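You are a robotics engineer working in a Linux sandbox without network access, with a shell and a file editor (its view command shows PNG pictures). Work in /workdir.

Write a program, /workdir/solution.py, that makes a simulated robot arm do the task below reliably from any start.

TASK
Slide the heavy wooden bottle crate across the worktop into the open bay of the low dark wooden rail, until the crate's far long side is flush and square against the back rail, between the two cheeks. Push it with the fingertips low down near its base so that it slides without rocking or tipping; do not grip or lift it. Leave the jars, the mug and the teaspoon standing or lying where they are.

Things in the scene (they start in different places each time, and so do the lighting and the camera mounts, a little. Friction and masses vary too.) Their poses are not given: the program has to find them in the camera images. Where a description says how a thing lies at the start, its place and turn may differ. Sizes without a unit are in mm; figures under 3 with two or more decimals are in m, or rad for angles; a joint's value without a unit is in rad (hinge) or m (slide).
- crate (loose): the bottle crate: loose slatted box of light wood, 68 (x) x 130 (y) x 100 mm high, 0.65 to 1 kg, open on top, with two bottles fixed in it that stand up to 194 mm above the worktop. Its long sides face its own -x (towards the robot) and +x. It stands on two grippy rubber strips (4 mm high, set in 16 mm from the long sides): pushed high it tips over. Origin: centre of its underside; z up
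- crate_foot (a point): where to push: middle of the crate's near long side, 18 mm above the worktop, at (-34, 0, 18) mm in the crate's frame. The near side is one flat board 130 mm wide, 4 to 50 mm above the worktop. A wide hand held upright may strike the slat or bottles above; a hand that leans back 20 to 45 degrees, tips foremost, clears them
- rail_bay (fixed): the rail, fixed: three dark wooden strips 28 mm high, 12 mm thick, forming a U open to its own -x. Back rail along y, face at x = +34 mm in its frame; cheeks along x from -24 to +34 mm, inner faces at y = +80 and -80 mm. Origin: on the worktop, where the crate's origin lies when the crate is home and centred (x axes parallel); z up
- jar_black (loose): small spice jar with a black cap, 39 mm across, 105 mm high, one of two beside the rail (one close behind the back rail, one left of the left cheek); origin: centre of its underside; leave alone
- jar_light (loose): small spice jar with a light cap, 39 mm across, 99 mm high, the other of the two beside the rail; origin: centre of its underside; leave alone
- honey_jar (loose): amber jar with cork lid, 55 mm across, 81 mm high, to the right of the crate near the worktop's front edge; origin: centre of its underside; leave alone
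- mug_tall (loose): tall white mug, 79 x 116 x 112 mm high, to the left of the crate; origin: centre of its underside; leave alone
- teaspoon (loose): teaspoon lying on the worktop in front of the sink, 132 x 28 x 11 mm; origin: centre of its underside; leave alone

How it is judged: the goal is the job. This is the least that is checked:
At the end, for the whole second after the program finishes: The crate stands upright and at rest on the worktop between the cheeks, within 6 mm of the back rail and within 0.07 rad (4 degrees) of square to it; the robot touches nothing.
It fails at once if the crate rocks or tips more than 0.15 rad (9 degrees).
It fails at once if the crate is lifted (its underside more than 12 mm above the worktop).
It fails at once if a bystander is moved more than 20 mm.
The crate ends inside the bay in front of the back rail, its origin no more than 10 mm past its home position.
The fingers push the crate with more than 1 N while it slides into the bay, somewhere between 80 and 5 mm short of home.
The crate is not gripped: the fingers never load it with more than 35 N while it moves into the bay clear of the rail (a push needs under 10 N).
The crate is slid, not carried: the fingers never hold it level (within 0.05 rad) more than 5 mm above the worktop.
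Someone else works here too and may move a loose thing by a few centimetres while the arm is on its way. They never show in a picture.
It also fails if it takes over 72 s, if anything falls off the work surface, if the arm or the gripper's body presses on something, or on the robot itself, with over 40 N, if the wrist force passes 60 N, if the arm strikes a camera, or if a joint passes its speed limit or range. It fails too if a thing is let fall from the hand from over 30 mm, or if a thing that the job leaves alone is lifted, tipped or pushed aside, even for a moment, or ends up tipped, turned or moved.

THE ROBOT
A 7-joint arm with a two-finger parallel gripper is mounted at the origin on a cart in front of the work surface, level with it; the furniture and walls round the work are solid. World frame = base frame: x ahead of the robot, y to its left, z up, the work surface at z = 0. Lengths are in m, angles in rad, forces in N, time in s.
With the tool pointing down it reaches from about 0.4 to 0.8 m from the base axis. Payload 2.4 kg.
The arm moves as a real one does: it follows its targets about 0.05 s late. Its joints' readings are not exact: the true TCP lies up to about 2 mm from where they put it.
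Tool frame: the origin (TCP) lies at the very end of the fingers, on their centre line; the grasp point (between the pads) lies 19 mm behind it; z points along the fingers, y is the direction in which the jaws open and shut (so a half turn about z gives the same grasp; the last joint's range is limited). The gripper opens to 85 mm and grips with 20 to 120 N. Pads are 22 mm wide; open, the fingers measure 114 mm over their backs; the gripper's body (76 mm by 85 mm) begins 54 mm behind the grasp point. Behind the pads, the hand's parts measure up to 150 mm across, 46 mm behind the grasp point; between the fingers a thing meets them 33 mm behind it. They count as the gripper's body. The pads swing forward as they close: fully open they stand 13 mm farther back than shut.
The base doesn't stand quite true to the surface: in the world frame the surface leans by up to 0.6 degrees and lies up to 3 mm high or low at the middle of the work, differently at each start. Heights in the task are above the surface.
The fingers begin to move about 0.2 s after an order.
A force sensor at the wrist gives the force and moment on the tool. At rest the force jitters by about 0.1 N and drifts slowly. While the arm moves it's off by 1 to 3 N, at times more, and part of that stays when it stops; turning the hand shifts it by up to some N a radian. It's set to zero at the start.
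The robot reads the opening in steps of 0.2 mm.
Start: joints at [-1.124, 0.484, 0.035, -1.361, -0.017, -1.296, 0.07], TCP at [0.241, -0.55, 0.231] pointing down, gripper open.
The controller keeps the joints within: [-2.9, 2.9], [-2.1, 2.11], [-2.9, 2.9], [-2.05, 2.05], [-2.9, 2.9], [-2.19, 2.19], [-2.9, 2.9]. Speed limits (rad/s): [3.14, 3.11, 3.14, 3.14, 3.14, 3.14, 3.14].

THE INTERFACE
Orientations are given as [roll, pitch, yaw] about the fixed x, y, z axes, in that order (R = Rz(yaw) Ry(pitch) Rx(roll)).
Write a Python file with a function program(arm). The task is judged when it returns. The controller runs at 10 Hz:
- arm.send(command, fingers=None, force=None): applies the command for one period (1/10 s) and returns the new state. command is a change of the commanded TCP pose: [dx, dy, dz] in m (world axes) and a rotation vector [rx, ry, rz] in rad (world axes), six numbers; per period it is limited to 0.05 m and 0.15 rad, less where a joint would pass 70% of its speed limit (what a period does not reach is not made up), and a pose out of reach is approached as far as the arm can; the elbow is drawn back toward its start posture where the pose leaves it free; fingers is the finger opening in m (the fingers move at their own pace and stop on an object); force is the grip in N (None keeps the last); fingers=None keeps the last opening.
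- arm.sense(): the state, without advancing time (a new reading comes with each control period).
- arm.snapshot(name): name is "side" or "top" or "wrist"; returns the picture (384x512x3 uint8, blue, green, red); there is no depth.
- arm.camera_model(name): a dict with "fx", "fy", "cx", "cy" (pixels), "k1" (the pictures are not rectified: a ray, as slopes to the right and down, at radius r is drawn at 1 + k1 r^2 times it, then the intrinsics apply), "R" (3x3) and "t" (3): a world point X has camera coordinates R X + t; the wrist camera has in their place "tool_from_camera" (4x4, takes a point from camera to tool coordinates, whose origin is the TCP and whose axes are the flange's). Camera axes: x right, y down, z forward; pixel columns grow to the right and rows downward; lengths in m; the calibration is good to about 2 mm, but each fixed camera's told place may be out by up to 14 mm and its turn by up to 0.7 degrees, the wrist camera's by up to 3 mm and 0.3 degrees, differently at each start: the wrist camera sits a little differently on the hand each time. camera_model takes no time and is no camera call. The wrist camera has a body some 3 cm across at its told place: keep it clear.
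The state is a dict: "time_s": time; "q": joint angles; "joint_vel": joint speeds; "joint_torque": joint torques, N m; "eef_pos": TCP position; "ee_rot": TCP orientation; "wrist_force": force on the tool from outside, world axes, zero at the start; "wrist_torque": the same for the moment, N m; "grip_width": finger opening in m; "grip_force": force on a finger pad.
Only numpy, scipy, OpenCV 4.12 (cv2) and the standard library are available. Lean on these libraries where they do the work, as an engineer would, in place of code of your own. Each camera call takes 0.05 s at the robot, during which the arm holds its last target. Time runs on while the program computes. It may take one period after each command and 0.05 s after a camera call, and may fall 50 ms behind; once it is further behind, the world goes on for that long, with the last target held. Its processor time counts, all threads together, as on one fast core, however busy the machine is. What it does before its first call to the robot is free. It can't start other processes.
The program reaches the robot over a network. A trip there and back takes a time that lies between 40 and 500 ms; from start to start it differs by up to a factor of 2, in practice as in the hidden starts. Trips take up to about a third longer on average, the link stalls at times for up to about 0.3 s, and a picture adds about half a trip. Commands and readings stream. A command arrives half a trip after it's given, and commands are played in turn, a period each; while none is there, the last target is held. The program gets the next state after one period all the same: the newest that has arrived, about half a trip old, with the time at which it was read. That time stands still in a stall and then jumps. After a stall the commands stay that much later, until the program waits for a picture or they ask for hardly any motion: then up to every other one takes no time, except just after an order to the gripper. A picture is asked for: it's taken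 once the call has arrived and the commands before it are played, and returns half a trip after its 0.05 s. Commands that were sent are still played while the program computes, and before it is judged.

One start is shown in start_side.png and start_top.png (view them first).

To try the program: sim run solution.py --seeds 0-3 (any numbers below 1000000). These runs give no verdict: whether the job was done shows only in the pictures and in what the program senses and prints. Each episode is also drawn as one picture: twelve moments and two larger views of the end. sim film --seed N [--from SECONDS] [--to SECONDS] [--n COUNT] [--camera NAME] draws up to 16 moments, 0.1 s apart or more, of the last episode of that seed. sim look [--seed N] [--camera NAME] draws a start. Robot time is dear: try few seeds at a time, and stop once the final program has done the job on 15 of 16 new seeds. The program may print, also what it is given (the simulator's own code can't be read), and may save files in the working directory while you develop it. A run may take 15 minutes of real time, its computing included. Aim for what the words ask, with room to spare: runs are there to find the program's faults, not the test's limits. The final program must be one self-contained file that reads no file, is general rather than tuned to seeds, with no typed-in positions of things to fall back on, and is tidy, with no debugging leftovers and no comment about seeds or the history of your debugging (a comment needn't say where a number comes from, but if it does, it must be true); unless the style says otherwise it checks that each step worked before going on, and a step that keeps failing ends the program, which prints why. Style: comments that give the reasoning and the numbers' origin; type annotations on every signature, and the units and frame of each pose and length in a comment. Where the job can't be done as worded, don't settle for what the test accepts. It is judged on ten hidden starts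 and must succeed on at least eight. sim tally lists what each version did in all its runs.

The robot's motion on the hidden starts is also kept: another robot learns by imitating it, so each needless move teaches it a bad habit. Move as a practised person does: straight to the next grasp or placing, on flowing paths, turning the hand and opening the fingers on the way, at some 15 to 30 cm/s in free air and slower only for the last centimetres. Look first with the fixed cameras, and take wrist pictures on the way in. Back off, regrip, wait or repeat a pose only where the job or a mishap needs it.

View /workdir/start_side.png

View /workdir/start_top.png

```bash
cd /workdir; ls -la; sim --help; sim run --help; sim look --help; sim film --help; nproc; python3 -c "import cv2,scipy;print(cv2.__version__,scipy.__version__)"; python3 -c "import matplotlib"
```

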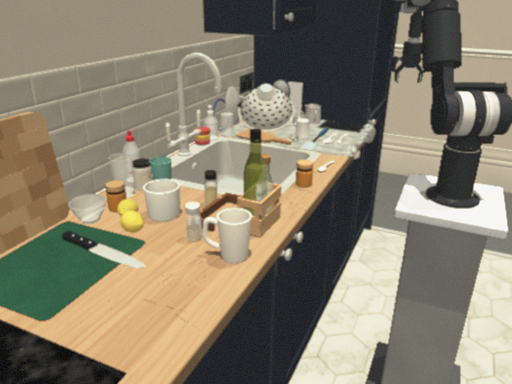

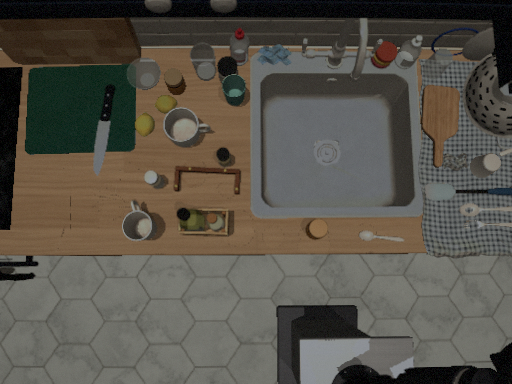

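```text
total 644
drwxr-xr-x  3 agent agent   4096 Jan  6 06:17 .
drwxr-xr-x 23 root  root    4096 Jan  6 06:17 ..
drwxr-xr-x  2 agent agent   4096 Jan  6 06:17 pics
-rw-r--r--  1 agent agent 325475 Jan  1  1970 start_side.png
-rw-r--r--  1 agent agent 316016 Jan  1  1970 start_top.png
usage: sim [-h] {run,look,film,tally} ...

positional arguments:
  {run,look,film,tally}

options:
  -h, --help            show this help message and exit
usage: sim run [-h] [--seeds SEEDS] [--film] program

positional arguments:
  program

options:
  -h, --help     show this help message and exit
  --seeds SEEDS
  --film
usage: sim look [-h] [--seed SEED] [--camera CAMERA]

options:
  -h, --help       show this help message and exit
  --seed SEED
  --camera CAMERA
usage: sim film [-h] [--seed SEED] [--from START] [--to STOP] [--n N]
                [--camera CAMERA]

options:
  -h, --help       show this help message and exit
  --seed SEED
  --from START
  --to STOP
  --n N
  --camera CAMERA
4
4.12.0 1.16.1
Traceback (most recent call last):
  File "<string>", line 1, in <module>
    import matplotlib
ModuleNotFoundError: No module named 'matplotlib'
```

```bash
cd /workdir; mkdir -p dev data; cat > dev/probe.py <<'E'
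import numpy as np, cv2, pickle, time, os
def program(arm):
    s=arm.sense(); print(s)
    d={'s':s}
    for n in ('top','side','wrist'):
        d[n]=arm.snapshot(n); d[n+'_m']=arm.camera_model(n); print(n,d[n+'_m'],arm.sense()['time_s'])
    d['top2']=arm.snapshot('top')
    i=0
    while os.path.exists(f'data/p{i}.pkl'): i+=1
    fn=f'data/p_{int(abs(d["top_m"]["t"][0])*1e6)}.pkl'
    pickle.dump(d,open(fn,'wb')); print(fn)
E
sim run dev/probe.py --seeds 0-3; ls pics data
```

```text
seed 0: ran (2.75 s)
  peaks (forces smoothed over 0.04 s; joint_speed as a share of its limit): {'wrist_N': 0.02, 'joint_speed': 0.0}
  printed:
    {'time_s': 0.0, 'q': array([-1.12430129,  0.48551248,  0.03538539, -1.36104955, -0.01701007,
           -1.29652747,  0.07011619]), 'joint_vel': array([-0.0010969 , -0.00031905, -0.00095348,  0.00037525,  0.00049895,
            0.00174946,  0.00014748]), 'joint_torque': array([-1.15014899e-01, -3.49066698e+01, -1.55086732e+00,  1.66744945e+01,
           -6.20609042e-01,  1.51623980e-02,  7.88784577e-03]), 'eef_pos': array([ 0.24074333, -0.54948669,  0.23062675]), 'ee_rot': array([-3.14153472e+00,  1.20685636e-03, -1.15788195e+00]), 'wrist_force': array([0., 0., 0.]), 'wrist_torque': array([-0.00446219, -0.00288631, -0.00671185]), 'grip_force': 0.0, 'grip_width': 0.08534399999999999}
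    top {'fx': 474.51651597434267, 'fy': 474.51651597434267, 'cx': 260.8183264123008, 'cy': 191.11022322624027, 'k1': -0.054292292727922326, 'R': array([[-0.00305634, -0.99998686, -0.00411633],
           [-0.9900107 ,  0.00360604, -0.1409461 ],
           [ 0.14095909,  0.00364443, -0.99000871]]), 't': array([0.29282057, 0.56224312, 1.28475823])} 0.2667
    side {'fx': 440.97302928742556, 'fy': 440.97302928742556, 'cx': 260.0295161314531, 'cy': 186.35079366523618, 'k1': -0.01080579661706606, 'R': array([[-0.9064812 , -0.42207128, -0.01215183],
           [-0.16430005,  0.37908544, -0.91065895],
           [ 0.38896956, -0.82349867, -0.41298016]]), 't': array([0.60042782, 0.02057091, 1.38113446])} 0.625
    wrist {'fx': 288.35403547053, 'fy': 288.35403547053, 'cx': 258.25420887488696, 'cy': 191.22047606475715, 'k1': -0.06421232975765513, 'tool_from_camera': array([[-1.13799612e-03, -9.45915063e-01, -3.24412389e-01,
             8.34614985e-02],
           [ 9.99999153e-01, -8.71769175e-04, -9.65979038e-04,
             1.32440835e-02],
           [ 6.30921402e-04, -3.24413214e-01,  9.45915254e-01,
            -1.42542729e-01],
           [ 0.00000000e+00,  0.00000000e+00,  0.00000000e+00,
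             1.00000000e+00]])} 0.9833
    data/p_292820.pkl
seed 1: ran (2.43 s)
  peaks (forces smoothed over 0.04 s; joint_speed as a share of its limit): {'wrist_N': 0.02, 'joint_speed': 0.0}
  printed:
    {'time_s': 0.0, 'q': array([-1.12431607,  0.48552409,  0.03536421, -1.36187056, -0.0170103 ,
           -1.2964979 ,  0.07009563]), 'joint_vel': array([-1.00589684e-03,  5.50134931e-06,  1.09756744e-03,  7.56166411e-04,
            4.96119173e-04,  7.83366629e-04,  4.00472138e-04]), 'joint_torque': array([ 2.49944473e-01, -3.49602970e+01, -1.39793897e+00,  1.42772268e+01,
           -5.91708154e-01,  1.40788633e-02,  7.83520485e-03]), 'eef_pos': array([ 0.24057258, -0.54918973,  0.23029983]), 'ee_rot': array([ 3.14158898e+00,  2.00778172e-03, -1.15788138e+00]), 'wrist_force': array([0., 0., 0.]), 'wrist_torque': array([ 0.00662332, -0.01515385,  0.00448342]), 'grip_force': 0.0, 'grip_width': 0.08534399999999999}
    top {'fx': 474.51651597434267, 'fy': 474.51651597434267, 'cx': 260.8183264123008, 'cy': 191.11022322624027, 'k1': -0.054292292727922326, 'R': array([[-1.89034557e-02, -9.99821302e-01, -1.55708864e-04],
           [-9.93836927e-01,  1.88073235e-02, -1.09244898e-01],
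           [ 1.09228305e-01, -1.91035687e-03, -9.94014853e-01]]), 't': array([0.29398367, 0.51584065, 1.29140987])} 0.2083
    side {'fx': 440.97302928742556, 'fy': 440.97302928742556, 'cx': 260.0295161314531, 'cy': 186.35079366523618, 'k1': -0.01080579661706606, 'R': array([[-0.91478958, -0.40391122,  0.00397007],
           [-0.17491461,  0.38725402, -0.90522881],
           [ 0.36409465, -0.8287883 , -0.42490592]]), 't': array([0.58970396, 0.02409488, 1.40196112])} 0.4833
    wrist {'fx': 288.35403547053, 'fy': 288.35403547053, 'cx': 258.25420887488696, 'cy': 191.22047606475715, 'k1': -0.06421232975765513, 'tool_from_camera': array([[-1.13799612e-03, -9.45915063e-01, -3.24412389e-01,
             8.34615849e-02],
           [ 9.99999153e-01, -8.71769175e-04, -9.65979038e-04,
             1.32438499e-02],
           [ 6.30921402e-04, -3.24413214e-01,  9.45915254e-01,
            -1.42543504e-01],
           [ 0.00000000e+00,  0.00000000e+00,  0.00000000e+00,
             1.00000000e+00]])} 0.7667
    data/p_293983.pkl
seed 2: ran (2.68 s)
  peaks (forces smoothed over 0.04 s; joint_speed as a share of its limit): {'wrist_N': 0.02, 'joint_speed': 0.0}
  printed:
    {'time_s': 0.0, 'q': array([-1.12427138,  0.48452566,  0.03537885, -1.36105422, -0.01701787,
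           -1.29649249,  0.07010243]), 'joint_vel': array([ 0.00060881,  0.00023405,  0.00079463, -0.00030885,  0.00044581,
           -0.00044757,  0.00025052]), 'joint_torque': array([-2.01751613e-01, -3.90076241e+01, -1.59184096e+00,  1.66832593e+01,
           -6.23417598e-01,  1.85605761e-02, -1.33640456e-03]), 'eef_pos': array([ 0.24077409, -0.54952231,  0.23121724]), 'ee_rot': array([-3.14150999e+00,  1.89733622e-04, -1.15784185e+00]), 'wrist_force': array([0., 0., 0.]), 'wrist_torque': array([ 0.00166806,  0.00870238, -0.00473964]), 'grip_force': 0.0, 'grip_width': 0.08534399999999999}
    top {'fx': 474.51651597434267, 'fy': 474.51651597434267, 'cx': 260.8183264123008, 'cy': 191.11022322624027, 'k1': -0.054292292727922326, 'R': array([[-0.03042081, -0.99940874, -0.01602298],
           [-0.98926326,  0.03239675, -0.14250842],
           [ 0.14294326,  0.01151572, -0.98966389]]), 't': array([0.29780811, 0.54054943, 1.30729925])} 0.25
    side {'fx': 440.97302928742556, 'fy': 440.97302928742556, 'cx': 260.0295161314531, 'cy': 186.35079366523618, 'k1': -0.01080579661706606, 'R': array([[-0.90388408, -0.4264571 , -0.03358423],
           [-0.15216495,  0.39390257, -0.9064693 ],
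           [ 0.39979919, -0.81423283, -0.42093409]]), 't': array([0.64279501, 0.01613399, 1.37346066])} 0.5917
    wrist {'fx': 288.35403547053, 'fy': 288.35403547053, 'cx': 258.25420887488696, 'cy': 191.22047606475715, 'k1': -0.06421232975765513, 'tool_from_camera': array([[-1.13799612e-03, -9.45915063e-01, -3.24412389e-01,
             8.34605468e-02],
           [ 9.99999153e-01, -8.71769175e-04, -9.65979038e-04,
             1.32445210e-02],
           [ 6.30921402e-04, -3.24413214e-01,  9.45915254e-01,
            -1.42544933e-01],
           [ 0.00000000e+00,  0.00000000e+00,  0.00000000e+00,
             1.00000000e+00]])} 0.9417
    data/p_297808.pkl
seed 3: ran (2.54 s)
  peaks (forces smoothed over 0.04 s; joint_speed as a share of its limit): {'wrist_N': 0.02, 'joint_speed': 0.0}
  printed:
    {'time_s': 0.0, 'q': array([-1.12427089,  0.48552683,  0.0353736 , -1.36105257, -0.01699113,
           -1.29650001,  0.07010598]), 'joint_vel': array([ 1.32535116e-04,  4.66098102e-04, -8.98728388e-06, -6.63739230e-04,
            4.57130618e-05, -3.72227887e-04,  3.73931799e-04]), 'joint_torque': array([-3.39571817e-01, -3.51260751e+01, -1.69875602e+00,  1.66241628e+01,
           -6.33256774e-01,  4.61657114e-03,  9.53456955e-03]), 'eef_pos': array([ 0.24076195, -0.54948441,  0.23061664]), 'ee_rot': array([-3.14152079e+00,  1.19789224e-03, -1.15785684e+00]), 'wrist_force': array([0., 0., 0.]), 'wrist_torque': array([-0.00440811, -0.00612806, -0.00937087]), 'grip_force': 0.0, 'grip_width': 0.08534399999999999}
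    top {'fx': 474.51651597434267, 'fy': 474.51651597434267, 'cx': 260.8183264123008, 'cy': 191.11022322624027, 'k1': -0.054292292727922326, 'R': array([[-0.01209712, -0.9999231 , -0.0027302 ],
           [-0.99085043,  0.01235432, -0.13439787],
           [ 0.13442127,  0.00107939, -0.99092369]]), 't': array([0.27881099, 0.53699602, 1.30453168])} 0.225
    side {'fx': 440.97302928742556, 'fy': 440.97302928742556, 'cx': 260.0295161314531, 'cy': 186.35079366523618, 'k1': -0.01080579661706606, 'R': array([[-0.89229209, -0.4511184 ,  0.01752188],
           [-0.20008741,  0.36037616, -0.91109497],
           [ 0.40469724, -0.81646875, -0.41182391]]), 't': array([0.61975251, 0.04815077, 1.38091591])} 0.5417
    wrist {'fx': 288.35403547053, 'fy': 288.35403547053, 'cx': 258.25420887488696, 'cy': 191.22047606475715, 'k1': -0.06421232975765513, 'tool_from_camera': array([[-1.13799612e-03, -9.45915063e-01, -3.24412389e-01,
             8.34611978e-02],
           [ 9.99999153e-01, -8.71769175e-04, -9.65979038e-04,
             1.32442698e-02],
           [ 6.30921402e-04, -3.24413214e-01,  9.45915254e-01,
            -1.42543173e-01],
           [ 0.00000000e+00,  0.00000000e+00,  0.00000000e+00,
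             1.00000000e+00]])} 0.85
    data/p_278810.pkl
4 run
data:
p_278810.pkl
p_292820.pkl
p_293983.pkl
p_297808.pkl

pics:
```

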